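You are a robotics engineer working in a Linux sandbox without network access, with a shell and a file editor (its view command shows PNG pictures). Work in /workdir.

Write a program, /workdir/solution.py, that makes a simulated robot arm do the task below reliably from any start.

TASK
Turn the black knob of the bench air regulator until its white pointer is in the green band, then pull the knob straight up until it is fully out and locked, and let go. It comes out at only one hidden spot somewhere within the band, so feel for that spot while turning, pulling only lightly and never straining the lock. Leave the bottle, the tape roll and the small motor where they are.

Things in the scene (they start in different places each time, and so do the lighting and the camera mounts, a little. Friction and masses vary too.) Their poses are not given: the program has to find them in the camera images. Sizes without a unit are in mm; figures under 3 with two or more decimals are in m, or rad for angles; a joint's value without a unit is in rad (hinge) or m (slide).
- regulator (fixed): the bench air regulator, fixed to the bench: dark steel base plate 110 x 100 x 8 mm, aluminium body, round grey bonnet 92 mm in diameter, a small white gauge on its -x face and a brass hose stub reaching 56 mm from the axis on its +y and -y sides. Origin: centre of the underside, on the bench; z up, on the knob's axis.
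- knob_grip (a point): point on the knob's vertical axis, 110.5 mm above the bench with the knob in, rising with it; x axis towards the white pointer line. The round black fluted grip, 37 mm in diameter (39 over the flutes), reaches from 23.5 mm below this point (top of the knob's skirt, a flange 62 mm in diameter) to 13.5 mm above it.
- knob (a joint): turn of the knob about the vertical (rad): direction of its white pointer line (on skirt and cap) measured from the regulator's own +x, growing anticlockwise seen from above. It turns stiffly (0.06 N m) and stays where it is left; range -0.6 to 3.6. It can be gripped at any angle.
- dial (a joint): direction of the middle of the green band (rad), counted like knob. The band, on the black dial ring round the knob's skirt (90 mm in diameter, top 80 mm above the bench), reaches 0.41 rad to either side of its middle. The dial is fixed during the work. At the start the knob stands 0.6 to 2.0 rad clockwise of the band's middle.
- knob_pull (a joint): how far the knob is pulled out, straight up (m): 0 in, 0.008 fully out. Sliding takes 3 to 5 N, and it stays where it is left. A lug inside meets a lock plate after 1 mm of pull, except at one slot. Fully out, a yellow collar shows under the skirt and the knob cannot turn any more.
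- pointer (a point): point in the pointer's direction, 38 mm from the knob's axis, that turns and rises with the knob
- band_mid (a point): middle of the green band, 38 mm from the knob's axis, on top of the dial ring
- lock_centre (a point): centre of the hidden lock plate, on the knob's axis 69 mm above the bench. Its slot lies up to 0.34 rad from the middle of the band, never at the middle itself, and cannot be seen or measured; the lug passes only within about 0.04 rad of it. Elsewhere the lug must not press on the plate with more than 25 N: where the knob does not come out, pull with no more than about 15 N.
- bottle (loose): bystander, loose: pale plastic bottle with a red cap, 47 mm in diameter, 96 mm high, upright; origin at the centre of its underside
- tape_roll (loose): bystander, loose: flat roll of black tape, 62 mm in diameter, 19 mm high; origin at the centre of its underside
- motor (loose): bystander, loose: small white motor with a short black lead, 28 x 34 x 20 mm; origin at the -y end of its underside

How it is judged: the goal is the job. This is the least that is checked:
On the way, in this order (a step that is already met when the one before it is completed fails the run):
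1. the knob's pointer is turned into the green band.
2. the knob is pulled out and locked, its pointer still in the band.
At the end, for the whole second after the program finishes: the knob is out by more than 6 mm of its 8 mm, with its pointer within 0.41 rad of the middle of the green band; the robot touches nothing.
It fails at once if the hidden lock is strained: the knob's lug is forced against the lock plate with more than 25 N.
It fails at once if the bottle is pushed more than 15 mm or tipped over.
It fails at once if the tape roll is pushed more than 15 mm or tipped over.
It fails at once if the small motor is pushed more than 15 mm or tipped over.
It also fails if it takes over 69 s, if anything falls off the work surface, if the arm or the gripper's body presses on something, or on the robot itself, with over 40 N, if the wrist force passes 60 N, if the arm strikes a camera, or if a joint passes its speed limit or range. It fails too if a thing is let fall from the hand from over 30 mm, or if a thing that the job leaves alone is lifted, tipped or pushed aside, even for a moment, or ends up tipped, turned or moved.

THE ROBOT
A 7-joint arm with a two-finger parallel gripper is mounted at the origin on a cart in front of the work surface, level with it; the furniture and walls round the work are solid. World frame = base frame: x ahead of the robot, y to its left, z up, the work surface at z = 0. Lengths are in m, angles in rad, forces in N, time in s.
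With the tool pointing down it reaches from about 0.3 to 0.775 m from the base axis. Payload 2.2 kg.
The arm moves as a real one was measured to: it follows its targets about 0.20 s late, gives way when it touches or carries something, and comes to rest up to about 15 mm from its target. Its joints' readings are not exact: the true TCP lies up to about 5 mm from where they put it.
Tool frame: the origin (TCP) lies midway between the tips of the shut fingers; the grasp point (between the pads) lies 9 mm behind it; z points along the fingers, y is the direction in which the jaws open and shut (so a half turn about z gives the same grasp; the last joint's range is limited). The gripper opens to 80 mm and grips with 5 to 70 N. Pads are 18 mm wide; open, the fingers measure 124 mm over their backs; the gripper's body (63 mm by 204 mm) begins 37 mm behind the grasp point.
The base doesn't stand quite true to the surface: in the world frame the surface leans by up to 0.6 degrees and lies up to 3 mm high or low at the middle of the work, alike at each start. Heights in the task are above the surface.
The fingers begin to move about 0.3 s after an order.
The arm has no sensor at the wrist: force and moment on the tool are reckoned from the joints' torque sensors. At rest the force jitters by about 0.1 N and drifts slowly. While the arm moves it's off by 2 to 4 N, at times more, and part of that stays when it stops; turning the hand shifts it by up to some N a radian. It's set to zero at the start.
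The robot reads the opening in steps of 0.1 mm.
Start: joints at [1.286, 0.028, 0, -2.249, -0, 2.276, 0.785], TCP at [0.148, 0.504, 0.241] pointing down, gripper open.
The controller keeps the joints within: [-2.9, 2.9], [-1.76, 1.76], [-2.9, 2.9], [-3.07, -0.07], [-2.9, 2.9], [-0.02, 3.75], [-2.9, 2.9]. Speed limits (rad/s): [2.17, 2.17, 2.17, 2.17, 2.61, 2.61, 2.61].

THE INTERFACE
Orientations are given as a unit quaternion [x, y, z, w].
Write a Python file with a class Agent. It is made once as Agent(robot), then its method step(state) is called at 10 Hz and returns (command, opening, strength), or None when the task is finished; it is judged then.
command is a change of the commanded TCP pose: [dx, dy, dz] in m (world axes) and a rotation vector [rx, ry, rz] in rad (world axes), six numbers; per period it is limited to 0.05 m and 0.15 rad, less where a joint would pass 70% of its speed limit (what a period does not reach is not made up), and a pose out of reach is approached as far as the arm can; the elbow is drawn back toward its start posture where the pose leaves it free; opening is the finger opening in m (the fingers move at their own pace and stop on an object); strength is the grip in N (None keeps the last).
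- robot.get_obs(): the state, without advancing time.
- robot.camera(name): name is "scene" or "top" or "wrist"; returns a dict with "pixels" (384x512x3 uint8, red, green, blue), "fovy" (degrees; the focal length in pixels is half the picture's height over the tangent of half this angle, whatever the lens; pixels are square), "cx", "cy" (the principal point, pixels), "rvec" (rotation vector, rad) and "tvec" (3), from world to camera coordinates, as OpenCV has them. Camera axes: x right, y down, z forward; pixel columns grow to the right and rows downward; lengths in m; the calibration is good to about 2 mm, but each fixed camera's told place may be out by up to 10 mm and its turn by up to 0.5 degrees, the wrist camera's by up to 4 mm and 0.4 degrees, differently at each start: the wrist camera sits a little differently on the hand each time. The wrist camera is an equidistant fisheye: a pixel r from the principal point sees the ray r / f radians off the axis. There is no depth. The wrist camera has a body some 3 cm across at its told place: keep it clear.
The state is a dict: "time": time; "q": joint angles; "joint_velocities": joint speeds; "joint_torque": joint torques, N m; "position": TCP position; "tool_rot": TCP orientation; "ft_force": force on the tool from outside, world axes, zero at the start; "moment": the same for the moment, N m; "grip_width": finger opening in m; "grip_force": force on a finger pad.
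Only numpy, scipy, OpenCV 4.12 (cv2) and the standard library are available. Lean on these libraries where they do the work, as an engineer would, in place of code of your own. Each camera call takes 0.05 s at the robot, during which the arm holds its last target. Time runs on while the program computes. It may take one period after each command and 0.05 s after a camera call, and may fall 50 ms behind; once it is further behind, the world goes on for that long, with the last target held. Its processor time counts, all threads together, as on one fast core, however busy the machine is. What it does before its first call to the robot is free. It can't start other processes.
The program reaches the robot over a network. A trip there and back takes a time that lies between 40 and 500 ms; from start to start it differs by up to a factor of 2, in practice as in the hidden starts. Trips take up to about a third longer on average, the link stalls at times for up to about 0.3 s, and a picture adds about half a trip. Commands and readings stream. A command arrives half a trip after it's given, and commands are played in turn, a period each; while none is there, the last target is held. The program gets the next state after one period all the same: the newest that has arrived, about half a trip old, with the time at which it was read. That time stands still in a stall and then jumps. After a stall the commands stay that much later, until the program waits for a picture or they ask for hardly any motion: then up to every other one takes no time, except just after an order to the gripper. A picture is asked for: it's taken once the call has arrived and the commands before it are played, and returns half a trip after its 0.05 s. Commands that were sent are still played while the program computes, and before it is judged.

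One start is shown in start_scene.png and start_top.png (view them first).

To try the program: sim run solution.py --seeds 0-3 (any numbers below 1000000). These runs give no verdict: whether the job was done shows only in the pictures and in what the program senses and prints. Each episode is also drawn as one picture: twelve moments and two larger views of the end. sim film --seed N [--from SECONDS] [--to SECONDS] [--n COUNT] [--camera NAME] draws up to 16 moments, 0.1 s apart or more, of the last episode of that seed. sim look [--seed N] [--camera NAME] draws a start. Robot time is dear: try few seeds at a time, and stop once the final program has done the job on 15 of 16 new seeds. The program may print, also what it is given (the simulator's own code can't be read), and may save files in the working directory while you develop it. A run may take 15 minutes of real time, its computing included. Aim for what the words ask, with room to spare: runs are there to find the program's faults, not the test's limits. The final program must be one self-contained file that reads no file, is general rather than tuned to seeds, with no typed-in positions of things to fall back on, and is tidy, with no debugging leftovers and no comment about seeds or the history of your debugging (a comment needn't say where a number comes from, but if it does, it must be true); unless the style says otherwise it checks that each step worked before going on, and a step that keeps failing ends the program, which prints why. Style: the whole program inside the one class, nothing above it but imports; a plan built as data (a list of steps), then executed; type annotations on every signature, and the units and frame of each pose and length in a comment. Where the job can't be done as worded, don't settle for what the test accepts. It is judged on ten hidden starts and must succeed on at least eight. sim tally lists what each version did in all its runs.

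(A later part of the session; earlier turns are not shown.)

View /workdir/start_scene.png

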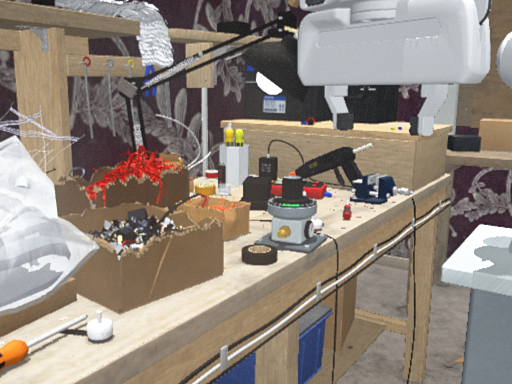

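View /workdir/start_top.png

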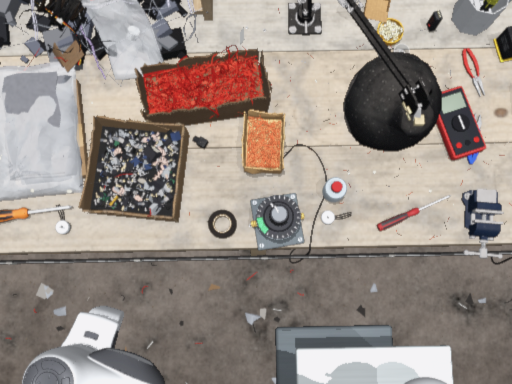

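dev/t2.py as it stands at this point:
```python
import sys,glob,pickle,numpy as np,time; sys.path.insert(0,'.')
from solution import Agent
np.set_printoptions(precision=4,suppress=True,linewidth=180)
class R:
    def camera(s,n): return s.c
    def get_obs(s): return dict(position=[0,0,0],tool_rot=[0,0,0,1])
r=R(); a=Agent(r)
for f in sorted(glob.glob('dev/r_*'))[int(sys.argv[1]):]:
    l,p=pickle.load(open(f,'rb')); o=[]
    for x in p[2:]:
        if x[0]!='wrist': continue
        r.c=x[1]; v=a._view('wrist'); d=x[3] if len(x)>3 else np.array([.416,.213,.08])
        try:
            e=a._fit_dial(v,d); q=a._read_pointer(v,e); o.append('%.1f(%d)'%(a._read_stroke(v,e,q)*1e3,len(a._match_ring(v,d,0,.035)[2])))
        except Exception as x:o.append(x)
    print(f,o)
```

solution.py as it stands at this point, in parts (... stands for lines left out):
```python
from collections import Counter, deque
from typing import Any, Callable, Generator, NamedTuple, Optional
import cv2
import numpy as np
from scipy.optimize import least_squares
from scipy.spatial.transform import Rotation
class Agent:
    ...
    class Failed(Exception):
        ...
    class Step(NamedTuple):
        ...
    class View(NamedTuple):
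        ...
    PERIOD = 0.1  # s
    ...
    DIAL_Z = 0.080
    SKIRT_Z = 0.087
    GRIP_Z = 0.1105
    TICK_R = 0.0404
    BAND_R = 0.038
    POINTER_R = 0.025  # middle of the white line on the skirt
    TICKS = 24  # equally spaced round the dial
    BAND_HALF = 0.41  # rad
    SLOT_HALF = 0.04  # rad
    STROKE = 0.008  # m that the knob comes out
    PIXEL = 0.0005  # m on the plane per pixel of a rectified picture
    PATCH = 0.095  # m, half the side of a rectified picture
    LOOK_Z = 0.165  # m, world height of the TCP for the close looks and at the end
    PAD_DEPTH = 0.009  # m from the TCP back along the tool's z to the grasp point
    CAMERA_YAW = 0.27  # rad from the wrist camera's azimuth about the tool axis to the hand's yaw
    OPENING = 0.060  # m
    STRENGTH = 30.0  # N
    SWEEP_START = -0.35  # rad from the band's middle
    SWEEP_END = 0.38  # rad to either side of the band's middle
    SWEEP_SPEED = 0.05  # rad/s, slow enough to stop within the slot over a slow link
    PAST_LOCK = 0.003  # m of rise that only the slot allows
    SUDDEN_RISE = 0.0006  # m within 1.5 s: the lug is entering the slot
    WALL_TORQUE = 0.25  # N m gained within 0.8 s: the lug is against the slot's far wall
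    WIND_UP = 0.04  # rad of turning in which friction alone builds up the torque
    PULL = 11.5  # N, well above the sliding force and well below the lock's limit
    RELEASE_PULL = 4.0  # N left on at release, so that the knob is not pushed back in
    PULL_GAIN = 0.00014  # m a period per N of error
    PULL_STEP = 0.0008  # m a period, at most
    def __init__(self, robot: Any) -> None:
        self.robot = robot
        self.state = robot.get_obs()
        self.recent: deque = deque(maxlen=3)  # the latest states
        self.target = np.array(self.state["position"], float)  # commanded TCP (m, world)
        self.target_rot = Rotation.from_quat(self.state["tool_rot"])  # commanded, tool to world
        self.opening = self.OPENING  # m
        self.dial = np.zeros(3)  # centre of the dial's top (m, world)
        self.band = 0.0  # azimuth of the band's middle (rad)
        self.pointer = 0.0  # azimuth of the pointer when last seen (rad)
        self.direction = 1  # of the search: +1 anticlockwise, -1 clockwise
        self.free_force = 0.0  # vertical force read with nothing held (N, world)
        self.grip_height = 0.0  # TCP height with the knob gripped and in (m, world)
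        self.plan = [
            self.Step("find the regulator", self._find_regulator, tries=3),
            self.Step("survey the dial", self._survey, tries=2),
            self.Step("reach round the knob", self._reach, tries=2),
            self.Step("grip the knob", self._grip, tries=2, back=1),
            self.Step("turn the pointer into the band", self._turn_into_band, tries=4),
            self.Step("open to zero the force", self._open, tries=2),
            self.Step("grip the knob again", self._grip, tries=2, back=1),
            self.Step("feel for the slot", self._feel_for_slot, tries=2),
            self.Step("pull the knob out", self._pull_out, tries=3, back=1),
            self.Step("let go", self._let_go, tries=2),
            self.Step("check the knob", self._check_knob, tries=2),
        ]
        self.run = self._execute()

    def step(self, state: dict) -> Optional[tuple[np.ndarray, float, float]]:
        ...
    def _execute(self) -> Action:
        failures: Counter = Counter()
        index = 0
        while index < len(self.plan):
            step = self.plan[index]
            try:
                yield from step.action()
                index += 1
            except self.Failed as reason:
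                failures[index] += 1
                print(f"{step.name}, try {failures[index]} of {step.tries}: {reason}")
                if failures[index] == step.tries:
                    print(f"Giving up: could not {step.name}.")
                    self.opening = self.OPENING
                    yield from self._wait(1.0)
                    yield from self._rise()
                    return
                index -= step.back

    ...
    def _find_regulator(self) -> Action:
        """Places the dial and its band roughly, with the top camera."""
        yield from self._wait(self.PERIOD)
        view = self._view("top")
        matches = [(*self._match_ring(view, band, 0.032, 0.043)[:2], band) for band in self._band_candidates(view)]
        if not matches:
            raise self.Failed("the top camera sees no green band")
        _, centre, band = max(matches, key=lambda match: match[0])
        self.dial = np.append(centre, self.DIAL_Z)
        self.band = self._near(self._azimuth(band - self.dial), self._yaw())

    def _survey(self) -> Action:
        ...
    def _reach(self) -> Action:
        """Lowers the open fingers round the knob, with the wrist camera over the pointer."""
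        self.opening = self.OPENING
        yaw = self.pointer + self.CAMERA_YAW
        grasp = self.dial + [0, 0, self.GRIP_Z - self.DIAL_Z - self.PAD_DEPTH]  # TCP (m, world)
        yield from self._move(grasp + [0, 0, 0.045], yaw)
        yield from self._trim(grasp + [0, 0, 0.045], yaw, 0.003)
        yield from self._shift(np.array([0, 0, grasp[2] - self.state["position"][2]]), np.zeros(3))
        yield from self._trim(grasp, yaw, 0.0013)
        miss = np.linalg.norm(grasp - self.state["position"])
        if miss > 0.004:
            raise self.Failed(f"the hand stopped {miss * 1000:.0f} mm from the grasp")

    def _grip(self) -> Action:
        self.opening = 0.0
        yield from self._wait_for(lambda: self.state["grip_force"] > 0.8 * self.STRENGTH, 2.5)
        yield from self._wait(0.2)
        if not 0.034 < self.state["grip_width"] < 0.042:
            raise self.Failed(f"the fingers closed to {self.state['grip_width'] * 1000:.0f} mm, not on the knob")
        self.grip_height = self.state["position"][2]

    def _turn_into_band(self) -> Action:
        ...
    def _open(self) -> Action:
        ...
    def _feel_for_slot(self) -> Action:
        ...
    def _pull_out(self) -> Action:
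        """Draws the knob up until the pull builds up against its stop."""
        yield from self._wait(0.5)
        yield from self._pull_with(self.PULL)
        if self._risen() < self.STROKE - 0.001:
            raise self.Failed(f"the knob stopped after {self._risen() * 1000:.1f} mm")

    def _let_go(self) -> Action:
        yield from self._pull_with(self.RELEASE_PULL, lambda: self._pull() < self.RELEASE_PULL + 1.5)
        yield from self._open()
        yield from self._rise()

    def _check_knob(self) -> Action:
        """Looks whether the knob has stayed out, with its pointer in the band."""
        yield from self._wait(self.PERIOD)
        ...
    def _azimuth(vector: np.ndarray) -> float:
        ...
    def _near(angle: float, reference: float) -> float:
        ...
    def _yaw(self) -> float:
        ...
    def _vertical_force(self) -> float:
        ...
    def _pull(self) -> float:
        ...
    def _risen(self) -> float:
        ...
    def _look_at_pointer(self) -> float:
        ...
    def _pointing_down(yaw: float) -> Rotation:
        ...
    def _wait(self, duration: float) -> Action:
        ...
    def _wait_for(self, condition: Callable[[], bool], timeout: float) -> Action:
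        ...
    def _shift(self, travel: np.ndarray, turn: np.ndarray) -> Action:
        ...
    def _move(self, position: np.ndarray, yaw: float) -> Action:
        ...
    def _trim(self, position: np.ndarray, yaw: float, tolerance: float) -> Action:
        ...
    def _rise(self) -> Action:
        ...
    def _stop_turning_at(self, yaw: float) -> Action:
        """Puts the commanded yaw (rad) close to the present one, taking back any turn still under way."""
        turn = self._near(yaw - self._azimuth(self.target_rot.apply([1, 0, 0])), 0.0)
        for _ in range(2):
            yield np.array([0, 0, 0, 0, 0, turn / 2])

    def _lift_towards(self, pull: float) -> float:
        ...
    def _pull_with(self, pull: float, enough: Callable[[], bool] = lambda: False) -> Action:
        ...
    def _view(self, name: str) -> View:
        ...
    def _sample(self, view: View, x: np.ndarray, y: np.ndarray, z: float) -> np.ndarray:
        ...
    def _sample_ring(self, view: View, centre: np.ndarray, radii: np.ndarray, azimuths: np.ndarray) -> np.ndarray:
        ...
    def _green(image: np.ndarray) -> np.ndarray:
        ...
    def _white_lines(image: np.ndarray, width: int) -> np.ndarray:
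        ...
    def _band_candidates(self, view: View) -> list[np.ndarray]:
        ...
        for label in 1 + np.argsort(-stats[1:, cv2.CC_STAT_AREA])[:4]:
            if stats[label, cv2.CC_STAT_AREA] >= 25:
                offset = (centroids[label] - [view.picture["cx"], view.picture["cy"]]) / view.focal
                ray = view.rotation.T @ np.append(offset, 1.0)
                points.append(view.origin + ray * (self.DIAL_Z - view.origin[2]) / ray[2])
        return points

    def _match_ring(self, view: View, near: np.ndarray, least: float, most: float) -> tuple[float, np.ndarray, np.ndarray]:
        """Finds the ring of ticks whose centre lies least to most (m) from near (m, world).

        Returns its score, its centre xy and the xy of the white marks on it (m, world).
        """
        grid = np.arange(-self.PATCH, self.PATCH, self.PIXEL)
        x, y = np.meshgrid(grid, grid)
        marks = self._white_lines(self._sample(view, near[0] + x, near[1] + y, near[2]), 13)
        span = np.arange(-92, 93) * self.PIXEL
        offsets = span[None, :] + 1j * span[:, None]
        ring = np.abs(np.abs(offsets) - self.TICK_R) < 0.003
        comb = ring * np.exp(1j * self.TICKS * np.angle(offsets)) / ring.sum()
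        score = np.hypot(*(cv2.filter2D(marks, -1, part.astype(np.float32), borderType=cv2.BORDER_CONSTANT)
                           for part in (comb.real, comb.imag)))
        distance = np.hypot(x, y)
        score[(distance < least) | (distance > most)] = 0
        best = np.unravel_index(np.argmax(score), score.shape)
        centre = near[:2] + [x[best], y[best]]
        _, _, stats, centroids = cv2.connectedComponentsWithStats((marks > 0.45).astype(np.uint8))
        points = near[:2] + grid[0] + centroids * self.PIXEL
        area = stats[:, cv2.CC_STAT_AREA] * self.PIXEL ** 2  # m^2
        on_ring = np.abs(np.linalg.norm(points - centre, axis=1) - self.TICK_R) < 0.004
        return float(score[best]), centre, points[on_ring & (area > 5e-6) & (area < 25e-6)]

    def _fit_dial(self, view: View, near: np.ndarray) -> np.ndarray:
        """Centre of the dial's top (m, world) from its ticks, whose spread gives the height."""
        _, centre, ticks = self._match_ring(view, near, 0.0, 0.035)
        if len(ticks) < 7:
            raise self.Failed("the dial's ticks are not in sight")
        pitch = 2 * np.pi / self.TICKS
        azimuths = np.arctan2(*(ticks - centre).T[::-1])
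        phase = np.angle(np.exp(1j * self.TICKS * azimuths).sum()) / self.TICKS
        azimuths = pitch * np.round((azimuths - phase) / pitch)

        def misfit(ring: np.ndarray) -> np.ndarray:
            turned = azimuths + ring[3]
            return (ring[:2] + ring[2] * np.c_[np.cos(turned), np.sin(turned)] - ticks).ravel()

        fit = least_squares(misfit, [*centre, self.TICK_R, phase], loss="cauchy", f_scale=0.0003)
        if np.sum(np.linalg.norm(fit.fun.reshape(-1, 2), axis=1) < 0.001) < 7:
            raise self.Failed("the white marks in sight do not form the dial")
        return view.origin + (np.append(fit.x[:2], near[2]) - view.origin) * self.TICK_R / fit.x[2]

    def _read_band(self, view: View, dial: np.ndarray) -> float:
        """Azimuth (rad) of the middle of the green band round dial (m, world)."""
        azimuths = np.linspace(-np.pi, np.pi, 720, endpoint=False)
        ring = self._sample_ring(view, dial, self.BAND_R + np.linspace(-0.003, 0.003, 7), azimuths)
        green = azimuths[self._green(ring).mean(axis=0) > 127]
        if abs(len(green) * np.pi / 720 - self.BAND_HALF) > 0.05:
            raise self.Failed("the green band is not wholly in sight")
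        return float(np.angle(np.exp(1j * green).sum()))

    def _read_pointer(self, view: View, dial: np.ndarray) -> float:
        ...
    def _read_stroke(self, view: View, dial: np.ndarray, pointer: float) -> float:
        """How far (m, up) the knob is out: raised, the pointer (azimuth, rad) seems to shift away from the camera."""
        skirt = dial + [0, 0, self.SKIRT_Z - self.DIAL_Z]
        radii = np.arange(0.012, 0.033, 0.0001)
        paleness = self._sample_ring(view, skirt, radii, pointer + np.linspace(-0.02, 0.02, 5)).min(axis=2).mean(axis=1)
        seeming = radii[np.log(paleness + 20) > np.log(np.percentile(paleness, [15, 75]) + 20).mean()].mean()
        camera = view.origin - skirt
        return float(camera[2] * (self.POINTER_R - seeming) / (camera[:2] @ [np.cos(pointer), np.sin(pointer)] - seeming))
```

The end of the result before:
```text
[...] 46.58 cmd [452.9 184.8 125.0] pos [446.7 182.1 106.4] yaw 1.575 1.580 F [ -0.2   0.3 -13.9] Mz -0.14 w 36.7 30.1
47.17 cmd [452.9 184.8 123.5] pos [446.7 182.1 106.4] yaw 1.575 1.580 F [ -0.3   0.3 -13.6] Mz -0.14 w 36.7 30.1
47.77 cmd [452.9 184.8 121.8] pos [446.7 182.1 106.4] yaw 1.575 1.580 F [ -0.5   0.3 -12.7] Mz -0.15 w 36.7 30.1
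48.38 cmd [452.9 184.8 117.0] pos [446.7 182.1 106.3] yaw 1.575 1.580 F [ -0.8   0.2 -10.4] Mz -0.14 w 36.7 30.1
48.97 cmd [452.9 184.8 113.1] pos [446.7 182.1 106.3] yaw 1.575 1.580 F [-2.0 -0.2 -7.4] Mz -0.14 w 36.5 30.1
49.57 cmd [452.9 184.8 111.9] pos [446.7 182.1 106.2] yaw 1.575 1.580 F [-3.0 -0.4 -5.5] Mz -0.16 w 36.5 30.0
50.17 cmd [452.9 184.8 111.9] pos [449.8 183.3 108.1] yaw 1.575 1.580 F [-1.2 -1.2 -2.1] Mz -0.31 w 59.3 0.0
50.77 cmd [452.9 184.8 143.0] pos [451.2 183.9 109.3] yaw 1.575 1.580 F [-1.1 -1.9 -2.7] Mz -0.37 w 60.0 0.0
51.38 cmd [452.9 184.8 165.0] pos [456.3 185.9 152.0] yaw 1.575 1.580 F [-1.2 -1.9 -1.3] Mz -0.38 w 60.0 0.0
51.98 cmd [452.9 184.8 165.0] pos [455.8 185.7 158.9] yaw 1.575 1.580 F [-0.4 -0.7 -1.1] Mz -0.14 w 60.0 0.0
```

```bash
cd /workdir; python3 - <<'E'
s=open('solution.py').read()
def rep(a,b):
    global s
    assert a in s,a
    s=s.replace(a,b)
rep('''        if abs(len(green) * np.pi / 720 - self.BAND_HALF) > 0.05:
''','''        half_width = np.pi * len(green) / len(azimuths)  # rad
        if not self.BAND_HALF - 0.02 < half_width < self.BAND_HALF + 0.09:
''')
rep('''        self.opening = self.OPENING
        yaw = self.pointer + self.CAMERA_YAW
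''','''        yield from self._open()
        yaw = self.pointer + self.CAMERA_YAW
''')
rep('''        yield from self._move(grasp + [0, 0, 0.045], yaw)
        yield from self._trim(grasp + [0, 0, 0.045], yaw, 0.003)
''','''        hover = grasp + [0, 0, 0.045]  # TCP (m, world), the fingertips above the knob
        yield from self._move(hover, yaw)
        yield from self._trim(hover, yaw, 0.003)
''')
rep('''    def _grip(self) -> Action:
''','''    def _grip(self) -> Action:
        """Shuts the fingers and checks that their opening (m) is the knob's width."""
''')
rep('''    def _let_go(self) -> Action:
''','''    def _let_go(self) -> Action:
        """Eases the pull, opens the fingers and lifts the hand away."""
''')
rep('''        matches = [(*self._match_ring(view, band, 0.032, 0.043)[:2], band) for band in self._band_candidates(view)]
''','''        least, most = self.BAND_R - 0.006, self.BAND_R + 0.005  # m from the band's centroid to the axis
        matches = [(*self._match_ring(view, band, least, most)[:2], band) for band in self._band_candidates(view)]
''')
rep('''        """Centre of the dial's top (m, world) from its ticks, whose spread gives the height."""''','''        """Centre of the dial's top (m, world), sought round near (m, world); its ticks' spread gives the height."""''')
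rep('''        """How far (m, up) the knob is out: raised, the pointer (azimuth, rad) seems to shift away from the camera."""
''','''        """How far (m, up) the knob is out, by parallax: raised, the pointer seems nearer the axis.

        dial is the centre of the dial's top (m, world) and pointer an azimuth (rad).
        """
''')
rep('''        paleness = self._sample_ring(view, skirt, radii, pointer + np.linspace(-0.02, 0.02, 5)).min(axis=2).mean(axis=1)
        seeming = radii[np.log(paleness + 20) > np.log(np.percentile(paleness, [15, 75]) + 20).mean()].mean()
        camera = view.origin - skirt
        return float(camera[2] * (self.POINTER_R - seeming) / (camera[:2] @ [np.cos(pointer), np.sin(pointer)] - seeming))
''','''        strip = self._sample_ring(view, skirt, radii, pointer + np.linspace(-0.02, 0.02, 5))
        pale = np.log(strip.min(axis=2).mean(axis=1) + 20)
        seeming_r = radii[pale > np.percentile(pale, [15, 75]).mean()].mean()  # m from the axis
        camera = view.origin - skirt  # m from the skirt's centre, world axes
        camera_r = camera[:2] @ [np.cos(pointer), np.sin(pointer)]  # m along the pointer
        return float(camera[2] * (self.POINTER_R - seeming_r) / (camera_r - seeming_r))
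''')
rep('''    def _match_ring(self, view: View, near: np.ndarray, least: float, most: float) -> tuple[float, np.ndarray, np.ndarray]:''','''    def _match_ring(self, view: View, near: np.ndarray, least: float,
                    most: float) -> tuple[float, np.ndarray, np.ndarray]:''')
rep("        span = np.arange(-92, 93) * self.PIXEL\n","        span = np.arange(-92, 93) * self.PIXEL  # m, across the dial\n")
rep('''        def misfit(ring: np.ndarray) -> np.ndarray:
''','''        def misfit(ring: np.ndarray) -> np.ndarray:
            """ring holds the centre's x and y (m, world), the radius (m) and the phase (rad)."""
''')
rep('''        """Puts the commanded yaw (rad) close to the present one, taking back any turn still under way."""''','''        """Commands a yaw (rad) close to the present one, taking back any turn still under way."""''')
open('solution.py','w').write(s)
E
python3 dev/t2.py -3; cat solution.py; sim run solution.py --seeds 200-207
```

```text
dev/r_1799217537.pkl ['1.3(17)', '0.2(12)', '0.2(12)', '7.8(16)']
dev/r_1799217674.pkl ['0.8(17)', '0.2(11)', '0.2(13)', '1.8(10)', '1.8(11)', '1.8(10)']
dev/r_1799218057.pkl ['0.8(17)', '0.2(11)', '0.2(12)', '1.8(10)', '8.0(14)']
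from collections import Counter, deque
from typing import Any, Callable, Generator, NamedTuple, Optional

import cv2
import numpy as np
from scipy.optimize import least_squares
from scipy.spatial.transform import Rotation


class Agent:
    """Turns the regulator's knob into the green band, feels for the slot and pulls the knob out.

    Lengths are in m, angles in rad, forces in N, times in s. Positions are in the world frame
    unless a comment says otherwise. An azimuth is a direction in the world's xy plane,
    anticlockwise from +x; the hand's yaw is the azimuth of the tool's x axis.
    """

    Action = Generator[np.ndarray, None, None]  # yields one pose change (m, rad; world) a period

    class Failed(Exception):
        """A step did not have its effect."""

    class Step(NamedTuple):
        name: str
        action: Callable[[], Generator]
        tries: int
        back: int = 0  # how many steps the plan goes back to try again

    class View(NamedTuple):
        picture: dict
        fisheye: bool
        rotation: np.ndarray  # world to camera
        origin: np.ndarray  # m, world
        focal: float  # pixels

    PERIOD = 0.1  # s

    # The regulator: heights in m above the bench, radii in m from the knob's axis.
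    DIAL_Z = 0.080
    SKIRT_Z = 0.087
    GRIP_Z = 0.1105
    TICK_R = 0.0404
    BAND_R = 0.038
    POINTER_R = 0.025  # middle of the white line on the skirt
    TICKS = 24  # equally spaced round the dial
    BAND_HALF = 0.41  # rad
    SLOT_HALF = 0.04  # rad
    STROKE = 0.008  # m that the knob comes out

    PIXEL = 0.0005  # m on the plane per pixel of a rectified picture
    PATCH = 0.095  # m, half the side of a rectified picture

    LOOK_Z = 0.165  # m, world height of the TCP for the close looks and at the end
    PAD_DEPTH = 0.009  # m from the TCP back along the tool's z to the grasp point
    CAMERA_YAW = 0.27  # rad from the wrist camera's azimuth about the tool axis to the hand's yaw
    OPENING = 0.060  # m
    STRENGTH = 30.0  # N

    SWEEP_START = -0.35  # rad from the band's middle
    SWEEP_END = 0.38  # rad to either side of the band's middle
    SWEEP_SPEED = 0.05  # rad/s, slow enough to stop within the slot over a slow link
    PAST_LOCK = 0.003  # m of rise that only the slot allows
    SUDDEN_RISE = 0.0006  # m within 1.5 s: the lug is entering the slot
    WALL_TORQUE = 0.25  # N m gained within 0.8 s: the lug is against the slot's far wall
    WIND_UP = 0.04  # rad of turning in which friction alone builds up the torque
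    PULL = 11.5  # N, well above the sliding force and well below the lock's limit
    RELEASE_PULL = 4.0  # N left on at release, so that the knob is not pushed back in
    PULL_GAIN = 0.00014  # m a period per N of error
    PULL_STEP = 0.0008  # m a period, at most

    def __init__(self, robot: Any) -> None:
        self.robot = robot
        self.state = robot.get_obs()
        self.recent: deque = deque(maxlen=3)  # the latest states
        self.target = np.array(self.state["position"], float)  # commanded TCP (m, world)
        self.target_rot = Rotation.from_quat(self.state["tool_rot"])  # commanded, tool to world
        self.opening = self.OPENING  # m
        self.dial = np.zeros(3)  # centre of the dial's top (m, world)
        self.band = 0.0  # azimuth of the band's middle (rad)
        self.pointer = 0.0  # azimuth of the pointer when last seen (rad)
        self.direction = 1  # of the search: +1 anticlockwise, -1 clockwise
        self.free_force = 0.0  # vertical force read with nothing held (N, world)
        self.grip_height = 0.0  # TCP height with the knob gripped and in (m, world)
        self.plan = [
            self.Step("find the regulator", self._find_regulator, tries=3),
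            self.Step("survey the dial", self._survey, tries=2),
            self.Step("reach round the knob", self._reach, tries=2),
            self.Step("grip the knob", self._grip, tries=2, back=1),
            self.Step("turn the pointer into the band", self._turn_into_band, tries=4),
            self.Step("open to zero the force", self._open, tries=2),
            self.Step("grip the knob again", self._grip, tries=2, back=1),
            self.Step("feel for the slot", self._feel_for_slot, tries=2),
            self.Step("pull the knob out", self._pull_out, tries=3, back=1),
            self.Step("let go", self._let_go, tries=2),
            self.Step("check the knob", self._check_knob, tries=2),
        ]
        self.run = self._execute()

    def step(self, state: dict) -> Optional[tuple[np.ndarray, float, float]]:
        self.state = state
        self.recent.append(state)
        command = next(self.run, None)
        if command is None:
            return None
        self.target = self.target + command[:3]
        self.target_rot = Rotation.from_rotvec(command[3:]) * self.target_rot
        return command, self.opening, self.STRENGTH

    def _execute(self) -> Action:
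        failures: Counter = Counter()
        index = 0
        while index < len(self.plan):
            step = self.plan[index]
            try:
                yield from step.action()
                index += 1
            except self.Failed as reason:
                failures[index] += 1
                print(f"{step.name}, try {failures[index]} of {step.tries}: {reason}")
                if failures[index] == step.tries:
                    print(f"Giving up: could not {step.name}.")
                    self.opening = self.OPENING
                    yield from self._wait(1.0)
                    yield from self._rise()
                    return
                index -= step.back

    # ---------------------------------------------------------------- steps

    def _find_regulator(self) -> Action:
        """Places the dial and its band roughly, with the top camera."""
        yield from self._wait(self.PERIOD)
        view = self._view("top")
        least, most = self.BAND_R - 0.006, self.BAND_R + 0.005  # m from the band's centroid to the axis
        matches = [(*self._match_ring(view, band, least, most)[:2], band) for band in self._band_candidates(view)]
        if not matches:
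            raise self.Failed("the top camera sees no green band")
        _, centre, band = max(matches, key=lambda match: match[0])
        self.dial = np.append(centre, self.DIAL_Z)
        self.band = self._near(self._azimuth(band - self.dial), self._yaw())

    def _survey(self) -> Action:
        """Measures dial, band and pointer with the wrist camera.

        The camera's mounting error turns with the hand and the dial does not, so two looks
        from different sides tell them apart.
        """
        over_band, beside_pointer = 0.1, -1.3  # rad from the band's middle to the camera
        seen, rows = [], []
        for side in (over_band, beside_pointer):
            yield from self._move(np.append(self.dial[:2], self.LOOK_Z), self.band + side + self.CAMERA_YAW)
            view = self._view("wrist")
            self.dial = self._fit_dial(view, self.dial)
            if side == over_band:
                self.band = self._near(self._read_band(view, self.dial), self.band)
            else:
                self.pointer = self._near(self._read_pointer(view, self.dial), self.band)
            seen.append(self.dial)
            rows.append(np.c_[np.eye(2), Rotation.from_euler("z", self._yaw()).as_matrix()[:2, :2]])
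        looks = np.array(seen)
        axis, mounting_error = np.linalg.solve(np.vstack(rows), looks[:, :2].ravel()).reshape(2, 2)
        if np.linalg.norm(mounting_error) > 0.012:
            raise self.Failed("the two looks at the dial disagree")
        self.dial = np.append(axis, looks[:, 2].mean())

    def _reach(self) -> Action:
        """Lowers the open fingers round the knob, with the wrist camera over the pointer."""
        yield from self._open()
        yaw = self.pointer + self.CAMERA_YAW
        grasp = self.dial + [0, 0, self.GRIP_Z - self.DIAL_Z - self.PAD_DEPTH]  # TCP (m, world)
        hover = grasp + [0, 0, 0.045]  # TCP (m, world), the fingertips above the knob
        yield from self._move(hover, yaw)
        yield from self._trim(hover, yaw, 0.003)
        yield from self._shift(np.array([0, 0, grasp[2] - self.state["position"][2]]), np.zeros(3))
        yield from self._trim(grasp, yaw, 0.0013)
        miss = np.linalg.norm(grasp - self.state["position"])
        if miss > 0.004:
            raise self.Failed(f"the hand stopped {miss * 1000:.0f} mm from the grasp")

    def _grip(self) -> Action:
        """Shuts the fingers and checks that their opening (m) is the knob's width."""
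        self.opening = 0.0
        yield from self._wait_for(lambda: self.state["grip_force"] > 0.8 * self.STRENGTH, 2.5)
        yield from self._wait(0.2)
        if not 0.034 < self.state["grip_width"] < 0.042:
            raise self.Failed(f"the fingers closed to {self.state['grip_width'] * 1000:.0f} mm, not on the knob")
        self.grip_height = self.state["position"][2]

    def _turn_into_band(self) -> Action:
        """Turns the pointer to just inside the band's near edge."""
        yield from self._shift(np.zeros(3), np.array([0, 0, self.band + self.SWEEP_START - self.pointer]))
        offset = self._look_at_pointer()
        if not -self.BAND_HALF < offset < self.SWEEP_START + 0.02:
            raise self.Failed(f"the pointer is {offset:.2f} rad from the band's middle")

    def _open(self) -> Action:
        """Opens the fingers and zeroes the force, whose reading shifts as the hand turns."""
        self.opening = self.OPENING
        yield from self._wait_for(lambda: self.state["grip_width"] > self.OPENING - 0.002, 2.5)
        if self.state["grip_width"] < self.OPENING - 0.005:
            raise self.Failed("the fingers did not open")
        yield from self._wait(0.2)
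        self.free_force = self._vertical_force()

    def _feel_for_slot(self) -> Action:
        """Turns slowly across the band under a light pull until the knob starts to rise."""
        offset = self._look_at_pointer()
        direction = self.direction
        start_yaw = self._yaw()
        yield from self._pull_with(self.PULL, lambda: self._risen() > self.PAST_LOCK)
        heights: deque = deque([self._risen()], maxlen=15)  # m
        torques: deque = deque(maxlen=9)  # N m, against the turn
        for _ in range(round(1.0 / self.SWEEP_SPEED / self.PERIOD)):
            heights.append(self._risen())
            turned = direction * self._near(self._yaw() - start_yaw, 0.0)  # rad
            if turned > self.WIND_UP:
                torques.append(-direction * self.state["moment"][2])
            rising = heights[-1] > self.PAST_LOCK or heights[-1] - min(heights) > self.SUDDEN_RISE
            at_slot_wall = len(torques) > 0 and torques[-1] - torques[0] > self.WALL_TORQUE
            if rising or at_slot_wall:
                to_slot_middle = -self.SLOT_HALF if at_slot_wall else self.SLOT_HALF / 2
                yield from self._stop_turning_at(self._yaw() + direction * to_slot_middle)
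                return
            if direction * offset + turned > self.SWEEP_END:
                break
            lift = self._lift_towards(self.PULL) if abs(self._pull() - self.PULL) > 1.0 else 0.0
            yield np.array([0, 0, lift, 0, 0, direction * self.SWEEP_SPEED * self.PERIOD])
        self.direction = -direction
        raise self.Failed("the knob did not come out anywhere in the band")

    def _pull_out(self) -> Action:
        """Draws the knob up until the pull builds up against its stop."""
        yield from self._wait(0.5)
        yield from self._pull_with(self.PULL)
        if self._risen() < self.STROKE - 0.001:
            raise self.Failed(f"the knob stopped after {self._risen() * 1000:.1f} mm")

    def _let_go(self) -> Action:
        """Eases the pull, opens the fingers and lifts the hand away."""
        yield from self._pull_with(self.RELEASE_PULL, lambda: self._pull() < self.RELEASE_PULL + 1.5)
        yield from self._open()
        yield from self._rise()

    def _check_knob(self) -> Action:
        """Looks whether the knob has stayed out, with its pointer in the band."""
        yield from self._wait(self.PERIOD)
        view = self._view("wrist")
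        dial = self._fit_dial(view, self.dial)
        pointer = self._read_pointer(view, dial)
        offset = self._near(pointer - self.band, 0.0)
        stroke = self._read_stroke(view, dial, pointer)
        finding = f"the knob is out by {stroke * 1000:.1f} mm, its pointer {offset:+.2f} rad from the band's middle"
        if stroke < self.STROKE - 0.002 or abs(offset) > self.BAND_HALF:
            raise self.Failed(finding)
        print(f"Done: {finding}.")

    # ---------------------------------------------------------------- senses

    @staticmethod
    def _azimuth(vector: np.ndarray) -> float:
        return float(np.arctan2(vector[1], vector[0]))

    @staticmethod
    def _near(angle: float, reference: float) -> float:
        """The angle (rad) shifted by whole turns to lie within half a turn of reference."""
        return reference + (angle - reference + np.pi) % (2 * np.pi) - np.pi

    def _yaw(self) -> float:
        return self._azimuth(Rotation.from_quat(self.state["tool_rot"]).apply([1, 0, 0]))

    def _vertical_force(self) -> float:
        return float(np.mean([state["ft_force"][2] for state in self.recent]))

    def _pull(self) -> float:
        """Upward force (N) of the hand on the knob."""
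        return self.free_force - self._vertical_force()

    def _risen(self) -> float:
        """How far (m, up) the hand has risen since it gripped the knob."""
        return float(self.state["position"][2] - self.grip_height)

    def _look_at_pointer(self) -> float:
        """Measures the pointer and returns its angle (rad) from the band's middle."""
        view = self._view("wrist")
        self.pointer = self._near(self._read_pointer(view, self._fit_dial(view, self.dial)), self.band)
        return self.pointer - self.band

    # ---------------------------------------------------------------- motion

    @staticmethod
    def _pointing_down(yaw: float) -> Rotation:
        return Rotation.from_euler("xz", [np.pi, yaw])

    def _wait(self, duration: float) -> Action:
        yield from self._wait_for(lambda: False, duration)

    def _wait_for(self, condition: Callable[[], bool], timeout: float) -> Action:
        for _ in range(round(timeout / self.PERIOD)):
            if condition():
                return
            yield np.zeros(6)

    def _shift(self, travel: np.ndarray, turn: np.ndarray) -> Action:
        """Smoothly changes the commanded pose by travel (m) and turn (rotation vector, rad), world axes."""
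        duration = max(0.2, 3.8 * np.sqrt(np.linalg.norm(travel)), 1.2 * np.linalg.norm(turn))
        progress = (1 - np.cos(np.linspace(0, np.pi, round(duration / self.PERIOD) + 1))) / 2
        for share in np.diff(progress):
            yield share * np.r_[travel, turn]
        yield from self._wait(0.6)
        yield from self._wait_for(lambda: np.abs(self.state["joint_velocities"]).max() < 0.02, 2.0)

    def _move(self, position: np.ndarray, yaw: float) -> Action:
        """Commands the TCP to position (m, world), pointing down with the given yaw (rad)."""
        yield from self._shift(position - self.target, (self._pointing_down(yaw) * self.target_rot.inv()).as_rotvec())

    def _trim(self, position: np.ndarray, yaw: float, tolerance: float) -> Action:
        """Corrects the resting TCP to within tolerance (m) of position (m, world), and its tilt."""
        for _ in range(2):
            travel = position - self.state["position"]
            turn = (self._pointing_down(yaw) * Rotation.from_quat(self.state["tool_rot"]).inv()).as_rotvec()
            if np.linalg.norm(travel) < tolerance and np.linalg.norm(turn[:2]) < 0.015:
                return
            yield from self._shift(travel, turn * [0.8, 0.8, 0])

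    def _rise(self) -> Action:
        """Lifts the hand straight up, clear of the knob."""
        yield from self._shift(np.array([0, 0, max(0.0, self.LOOK_Z - self.target[2])]), np.zeros(3))

    def _stop_turning_at(self, yaw: float) -> Action:
        """Commands a yaw (rad) close to the present one, taking back any turn still under way."""
        turn = self._near(yaw - self._azimuth(self.target_rot.apply([1, 0, 0])), 0.0)
        for _ in range(2):
            yield np.array([0, 0, 0, 0, 0, turn / 2])

    def _lift_towards(self, pull: float) -> float:
        """This period's rise (m) of the commanded TCP; the arm's give turns it into pull (N)."""
        return float(np.clip(self.PULL_GAIN * (pull - self._pull()), -self.PULL_STEP, self.PULL_STEP))

    def _pull_with(self, pull: float, enough: Callable[[], bool] = lambda: False) -> Action:
        """Brings the pull on the knob to the given force (N), unless enough() holds first."""
        for _ in range(round(9.0 / self.PERIOD)):
            if enough() or abs(self._pull() - pull) < 1.0:
                return
            if self._risen() > self.STROKE + 0.006:
                raise self.Failed("the fingers are slipping off the knob")
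            yield np.array([0, 0, self._lift_towards(pull), 0, 0, 0])
        raise self.Failed(f"the pull is {self._pull():.1f} N and does not reach {pull:.1f} N")

    # ---------------------------------------------------------------- vision

    def _view(self, name: str) -> View:
        picture = self.robot.camera(name)
        rotation = cv2.Rodrigues(np.asarray(picture["rvec"], float))[0]
        focal = picture["pixels"].shape[0] / 2 / np.tan(np.radians(picture["fovy"]) / 2)
        return self.View(picture, name == "wrist", rotation, -rotation.T @ picture["tvec"], focal)

    def _sample(self, view: View, x: np.ndarray, y: np.ndarray, z: float) -> np.ndarray:
        """Colours seen at a grid of points x, y on the level plane z (m, world)."""
        rays = (np.dstack([x, y, np.full_like(x, z)]) - view.origin) @ view.rotation.T
        side = np.maximum(np.hypot(rays[..., 0], rays[..., 1]), 1e-9)
        scale = np.arctan2(side, rays[..., 2]) / side if view.fisheye else 1 / rays[..., 2]
        pixels = view.focal * scale[..., None] * rays[..., :2] + [view.picture["cx"], view.picture["cy"]]
        return cv2.remap(view.picture["pixels"], pixels.astype(np.float32), None, cv2.INTER_LINEAR)

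    def _sample_ring(self, view: View, centre: np.ndarray, radii: np.ndarray, azimuths: np.ndarray) -> np.ndarray:
        """Colours round centre (m, world), a row per radius (m) and a column per azimuth (rad)."""
        return self._sample(view, centre[0] + np.outer(radii, np.cos(azimuths)),
                            centre[1] + np.outer(radii, np.sin(azimuths)), centre[2])

    @staticmethod
    def _green(image: np.ndarray) -> np.ndarray:
        return cv2.inRange(cv2.cvtColor(image, cv2.COLOR_RGB2HSV), (55, 50, 45), (85, 255, 255))

    @staticmethod
    def _white_lines(image: np.ndarray, width: int) -> np.ndarray:
        """Log contrast of pale marks narrower than width (pixels), alike in light and shade."""
        pale = np.log(image.min(axis=2).astype(np.float32) + 20)
        return cv2.morphologyEx(pale, cv2.MORPH_TOPHAT, np.ones((width, width), np.uint8))

    def _band_candidates(self, view: View) -> list[np.ndarray]:
        """Centroids (m, world) at dial height of the largest green patches."""
        _, _, stats, centroids = cv2.connectedComponentsWithStats(self._green(view.picture["pixels"]))
        points = []
        for label in 1 + np.argsort(-stats[1:, cv2.CC_STAT_AREA])[:4]:
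            if stats[label, cv2.CC_STAT_AREA] >= 25:
                offset = (centroids[label] - [view.picture["cx"], view.picture["cy"]]) / view.focal
                ray = view.rotation.T @ np.append(offset, 1.0)
                points.append(view.origin + ray * (self.DIAL_Z - view.origin[2]) / ray[2])
        return points

    def _match_ring(self, view: View, near: np.ndarray, least: float,
                    most: float) -> tuple[float, np.ndarray, np.ndarray]:
        """Finds the ring of ticks whose centre lies least to most (m) from near (m, world).

        Returns its score, its centre xy and the xy of the white marks on it (m, world).
        """
        grid = np.arange(-self.PATCH, self.PATCH, self.PIXEL)
        x, y = np.meshgrid(grid, grid)
        marks = self._white_lines(self._sample(view, near[0] + x, near[1] + y, near[2]), 13)
        span = np.arange(-92, 93) * self.PIXEL  # m, across the dial
        offsets = span[None, :] + 1j * span[:, None]
        ring = np.abs(np.abs(offsets) - self.TICK_R) < 0.003
        comb = ring * np.exp(1j * self.TICKS * np.angle(offsets)) / ring.sum()
        score = np.hypot(*(cv2.filter2D(marks, -1, part.astype(np.float32), borderType=cv2.BORDER_CONSTANT)
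                           for part in (comb.real, comb.imag)))
        distance = np.hypot(x, y)
        score[(distance < least) | (distance > most)] = 0
        best = np.unravel_index(np.argmax(score), score.shape)
        centre = near[:2] + [x[best], y[best]]
        _, _, stats, centroids = cv2.connectedComponentsWithStats((marks > 0.45).astype(np.uint8))
        points = near[:2] + grid[0] + centroids * self.PIXEL
        area = stats[:, cv2.CC_STAT_AREA] * self.PIXEL ** 2  # m^2
        on_ring = np.abs(np.linalg.norm(points - centre, axis=1) - self.TICK_R) < 0.004
        return float(score[best]), centre, points[on_ring & (area > 5e-6) & (area < 25e-6)]

    def _fit_dial(self, view: View, near: np.ndarray) -> np.ndarray:
        """Centre of the dial's top (m, world), sought round near (m, world); its ticks' spread gives the height."""
        _, centre, ticks = self._match_ring(view, near, 0.0, 0.035)
        if len(ticks) < 7:
            raise self.Failed("the dial's ticks are not in sight")
        pitch = 2 * np.pi / self.TICKS
        azimuths = np.arctan2(*(ticks - centre).T[::-1])
        phase = np.angle(np.exp(1j * self.TICKS * azimuths).sum()) / self.TICKS
        azimuths = pitch * np.round((azimuths - phase) / pitch)

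        def misfit(ring: np.ndarray) -> np.ndarray:
            """ring holds the centre's x and y (m, world), the radius (m) and the phase (rad)."""
            turned = azimuths + ring[3]
            return (ring[:2] + ring[2] * np.c_[np.cos(turned), np.sin(turned)] - ticks).ravel()

        fit = least_squares(misfit, [*centre, self.TICK_R, phase], loss="cauchy", f_scale=0.0003)
        if np.sum(np.linalg.norm(fit.fun.reshape(-1, 2), axis=1) < 0.001) < 7:
            raise self.Failed("the white marks in sight do not form the dial")
        return view.origin + (np.append(fit.x[:2], near[2]) - view.origin) * self.TICK_R / fit.x[2]

    def _read_band(self, view: View, dial: np.ndarray) -> float:
        """Azimuth (rad) of the middle of the green band round dial (m, world)."""
        azimuths = np.linspace(-np.pi, np.pi, 720, endpoint=False)
        ring = self._sample_ring(view, dial, self.BAND_R + np.linspace(-0.003, 0.003, 7), azimuths)
        green = azimuths[self._green(ring).mean(axis=0) > 127]
        half_width = np.pi * len(green) / len(azimuths)  # rad
        if not self.BAND_HALF - 0.02 < half_width < self.BAND_HALF + 0.09:
            raise self.Failed("the green band is not wholly in sight")
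        return float(np.angle(np.exp(1j * green).sum()))

    def _read_pointer(self, view: View, dial: np.ndarray) -> float:
        """Azimuth (rad) of the pointer, on the camera's side of the skirt above dial (m, world)."""
        azimuths = self._azimuth(view.origin - dial) + np.arange(-1.2, 1.2, 0.005)
        skirt = dial + [0, 0, self.SKIRT_Z - self.DIAL_Z]
        ring = self._sample_ring(view, skirt, self.POINTER_R + np.linspace(-0.003, 0.002, 11), azimuths)
        contrast = np.median(self._white_lines(ring, 61), axis=0)
        peak = np.argmax(contrast)
        line = (contrast > contrast[peak] / 2) & (np.abs(azimuths - azimuths[peak]) < 0.2)
        if contrast[peak] < 0.4 or line.sum() < 12:
            raise self.Failed("the pointer is not in sight")
        return float(azimuths[line].mean())

    def _read_stroke(self, view: View, dial: np.ndarray, pointer: float) -> float:
        """How far (m, up) the knob is out, by parallax: raised, the pointer seems nearer the axis.

        dial is the centre of the dial's top (m, world) and pointer an azimuth (rad).
        """
        skirt = dial + [0, 0, self.SKIRT_Z - self.DIAL_Z]
        radii = np.arange(0.012, 0.033, 0.0001)
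        strip = self._sample_ring(view, skirt, radii, pointer + np.linspace(-0.02, 0.02, 5))
        pale = np.log(strip.min(axis=2).mean(axis=1) + 20)
        seeming_r = radii[pale > np.percentile(pale, [15, 75]).mean()].mean()  # m from the axis
        camera = view.origin - skirt  # m from the skirt's centre, world axes
        camera_r = camera[:2] @ [np.cos(pointer), np.sin(pointer)]  # m along the pointer
        return float(camera[2] * (self.POINTER_R - seeming_r) / (camera_r - seeming_r))
seed 200: ran (32.05 s)
  peaks (forces smoothed over 0.04 s; joint_speed as a share of its limit): {'wrist_N': 12.25, 'joint_speed': 0.48}
  printed:
    Done: the knob is out by 8.0 mm, its pointer -0.23 rad from the band's middle.
seed 201: ran (33.36 s)
  peaks (forces smoothed over 0.04 s; joint_speed as a share of its limit): {'wrist_N': 13.11, 'joint_speed': 0.5}
  printed:
    Done: the knob is out by 7.8 mm, its pointer -0.23 rad from the band's middle.
seed 202: ran (30.27 s)
  peaks (forces smoothed over 0.04 s; joint_speed as a share of its limit): {'wrist_N': 13.26, 'joint_speed': 0.47}
  printed:
    Done: the knob is out by 8.1 mm, its pointer -0.24 rad from the band's middle.
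seed 203: ran (33.04 s)
  peaks (forces smoothed over 0.04 s; joint_speed as a share of its limit): {'wrist_N': 10.23, 'joint_speed': 0.48}
  printed:
    Done: the knob is out by 8.0 mm, its pointer -0.13 rad from the band's middle.
seed 204: ran (30.98 s)
  peaks (forces smoothed over 0.04 s; joint_speed as a share of its limit): {'wrist_N': 12.79, 'joint_speed': 0.48}
  printed:
    Done: the knob is out by 8.4 mm, its pointer -0.31 rad from the band's middle.
seed 205: ran (30.0 s)
  peaks (forces smoothed over 0.04 s; joint_speed as a share of its limit): {'wrist_N': 12.7, 'joint_speed': 0.48}
  printed:
    Done: the knob is out by 8.2 mm, its pointer -0.31 rad from the band's middle.
seed 206: ran (29.89 s)
  peaks (forces smoothed over 0.04 s; joint_speed as a share of its limit): {'wrist_N': 11.33, 'joint_speed': 0.48}
  printed:
    Done: the knob is out by 7.8 mm, its pointer -0.34 rad from the band's middle.
seed 207: ran (29.33 s)
  peaks (forces smoothed over 0.04 s; joint_speed as a share of its limit): {'wrist_N': 13.9, 'joint_speed': 0.48}
  printed:
    Done: the knob is out by 7.7 mm, its pointer -0.24 rad from the band's middle.
seed 200 drawn, picture: /workdir/pics/film_22_200.png
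seed 201 drawn, picture: /workdir/pics/film_22_201.png
seed 202 drawn, picture: /workdir/pics/film_22_202.png
seed 203 drawn, picture: /workdir/pics/film_22_203.png
seed 204 drawn, picture: /workdir/pics/film_22_204.png
seed 205 drawn, picture: /workdir/pics/film_22_205.png
seed 206 drawn, picture: /workdir/pics/film_22_206.png
seed 207 drawn, picture: /workdir/pics/film_22_207.png
8 run
```

```bash
cd /workdir; sim run solution.py --seeds 208-215; sim tally; python3 -c "
import cv2,numpy as np,glob
fs=sorted([f for f in glob.glob('pics/film_*_2??.png')],key=lambda f:f[-7:]); print(len(fs))
im=[cv2.resize(cv2.imread(f)[675:,:600],(400,300),interpolation=cv2.INTER_AREA) for f in fs]
cv2.imwrite('m.png',np.vstack([np.hstack(im[i:i+4]) for i in range(0,16,4)]))"
```

View /workdir/m.png

```text
seed 208: ran (31.75 s)
  peaks (forces smoothed over 0.04 s; joint_speed as a share of its limit): {'wrist_N': 11.16, 'joint_speed': 0.5}
  printed:
    Done: the knob is out by 7.9 mm, its pointer -0.17 rad from the band's middle.
seed 209: ran (33.06 s)
  peaks (forces smoothed over 0.04 s; joint_speed as a share of its limit): {'wrist_N': 10.26, 'joint_speed': 0.48}
  printed:
    Done: the knob is out by 8.6 mm, its pointer -0.17 rad from the band's middle.
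seed 210: ran (30.82 s)
  peaks (forces smoothed over 0.04 s; joint_speed as a share of its limit): {'wrist_N': 10.98, 'joint_speed': 0.49}
  printed:
    Done: the knob is out by 7.8 mm, its pointer -0.16 rad from the band's middle.
seed 211: ran (34.56 s)
  peaks (forces smoothed over 0.04 s; joint_speed as a share of its limit): {'wrist_N': 13.28, 'joint_speed': 0.5}
  printed:
    Done: the knob is out by 7.8 mm, its pointer -0.11 rad from the band's middle.
seed 212: ran (28.47 s)
  peaks (forces smoothed over 0.04 s; joint_speed as a share of its limit): {'wrist_N': 12.13, 'joint_speed': 0.48}
  printed:
    Done: the knob is out by 7.7 mm, its pointer -0.32 rad from the band's middle.
seed 213: ran (32.22 s)
  peaks (forces smoothed over 0.04 s; joint_speed as a share of its limit): {'wrist_N': 11.01, 'joint_speed': 0.47}
  printed:
    Done: the knob is out by 8.3 mm, its pointer -0.16 rad from the band's middle.
seed 214: ran (32.56 s)
  peaks (forces smoothed over 0.04 s; joint_speed as a share of its limit): {'wrist_N': 10.52, 'joint_speed': 0.46}
  printed:
    Done: the knob is out by 7.6 mm, its pointer -0.15 rad from the band's middle.
seed 215: ran (30.65 s)
  peaks (forces smoothed over 0.04 s; joint_speed as a share of its limit): {'wrist_N': 9.03, 'joint_speed': 0.48}
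  printed:
    Done: the knob is out by 7.5 mm, its pointer -0.35 rad from the band's middle.
seed 208 drawn, picture: /workdir/pics/film_30_208.png
seed 209 drawn, picture: /workdir/pics/film_30_209.png
seed 210 drawn, picture: /workdir/pics/film_30_210.png
seed 211 drawn, picture: /workdir/pics/film_30_211.png
seed 212 drawn, picture: /workdir/pics/film_30_212.png
seed 213 drawn, picture: /workdir/pics/film_30_213.png
seed 214 drawn, picture: /workdir/pics/film_30_214.png
seed 215 drawn, picture: /workdir/pics/film_30_215.png
8 run
version 1, dev/p0.py: 1 runs, on seeds 0; peak wrist force 0 N, highest fall 0 mm, largest shift of a thing to be left alone 0 mm
version 2, dev/p1.py: 2 runs, on seeds 1,3; peak wrist force 0 N, highest fall 0 mm, largest shift of a thing to be left alone 0 mm
version 3, dev/logged.py: 1 runs, on seeds 1; peak wrist force 10 N, highest fall 0 mm, largest shift of a thing to be left alone 0 mm
version 4, dev/logged.py: 1 runs, on seeds 1; peak wrist force 13 N, highest fall 0 mm, largest shift of a thing to be left alone 0 mm
version 5, dev/logged.py: 4 runs, on seeds 0,2-4; peak wrist force 13 N, highest fall 0 mm, largest shift of a thing to be left alone 0 mm
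version 6, dev/logged.py: 3 runs, on seeds 10-12; peak wrist force 14 N, highest fall 0 mm, largest shift of a thing to be left alone 0 mm
version 7, dev/fault.py: 1 runs, on seeds 10; peak wrist force 14 N, highest fall 0 mm, largest shift of a thing to be left alone 0 mm
version 8, dev/fault.py: 1 runs, on seeds 10; peak wrist force 14 N, highest fall 0 mm, largest shift of a thing to be left alone 0 mm
version 9, solution.py as it stands: 16 runs, on seeds 200-215; peak wrist force 14 N, highest fall 0 mm, largest shift of a thing to be left alone 0 mm
16
```

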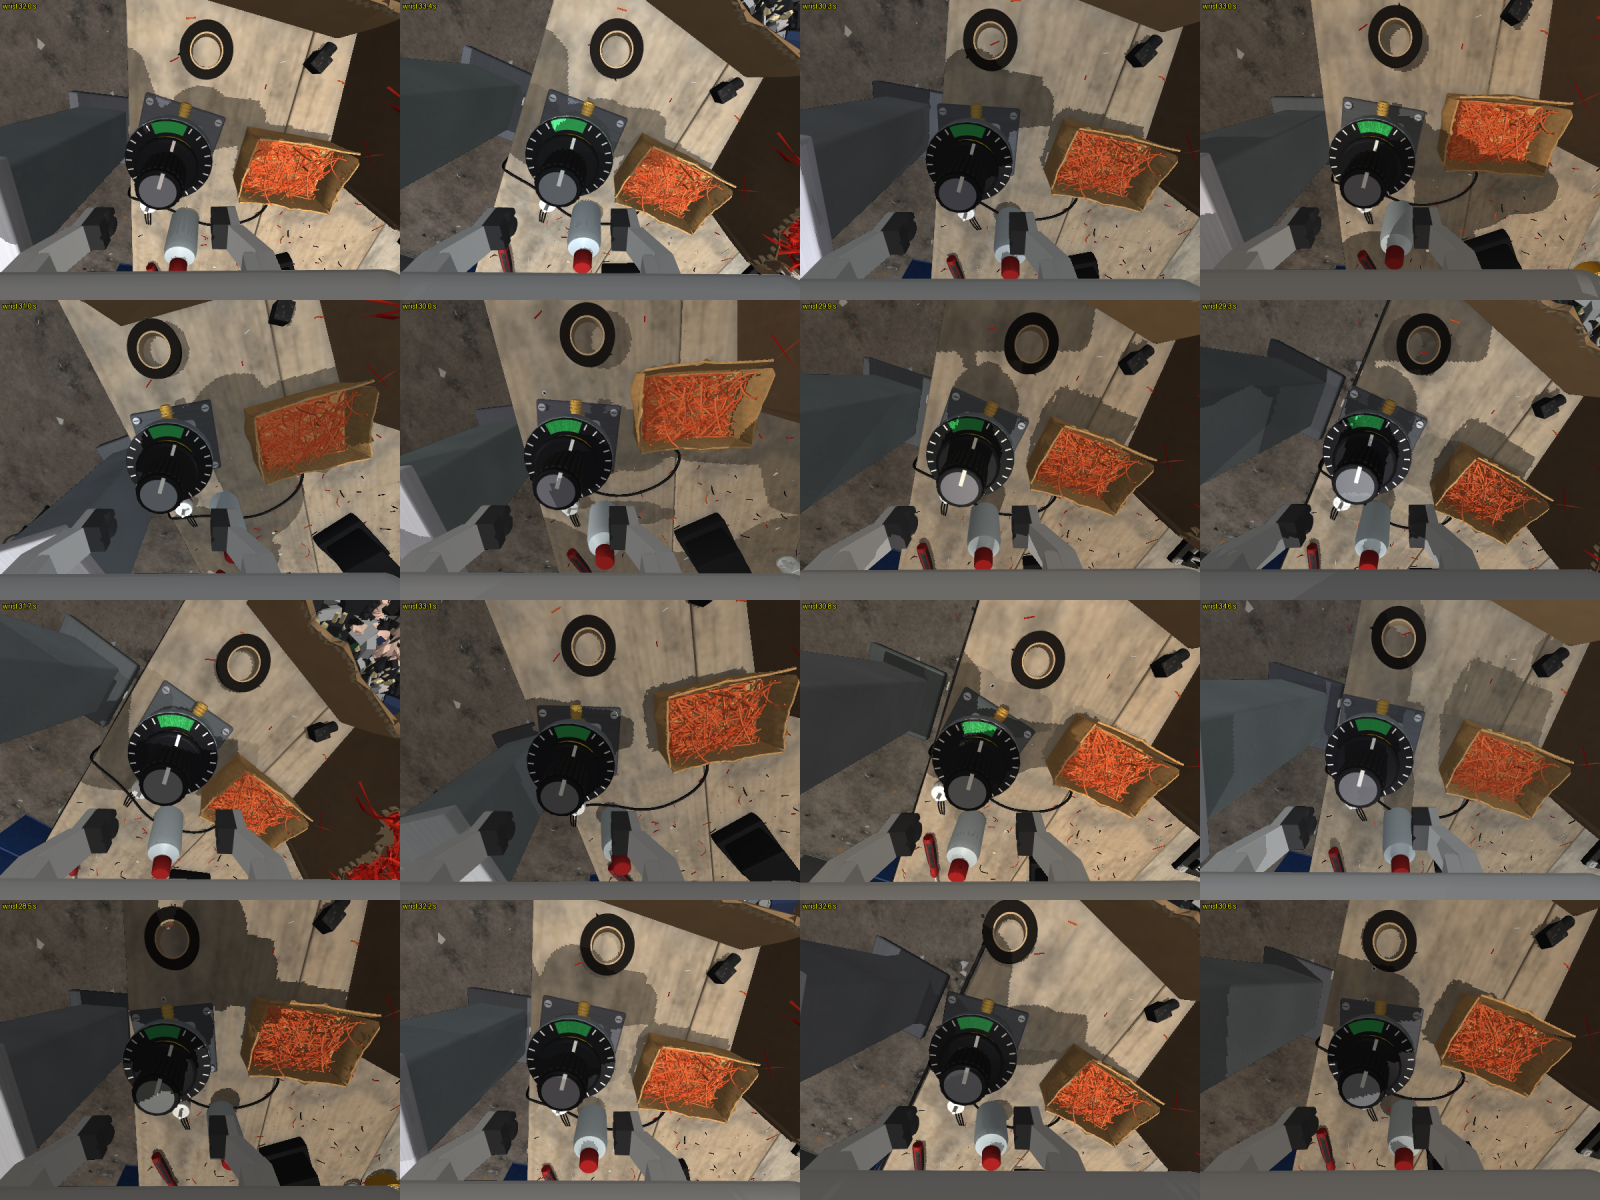

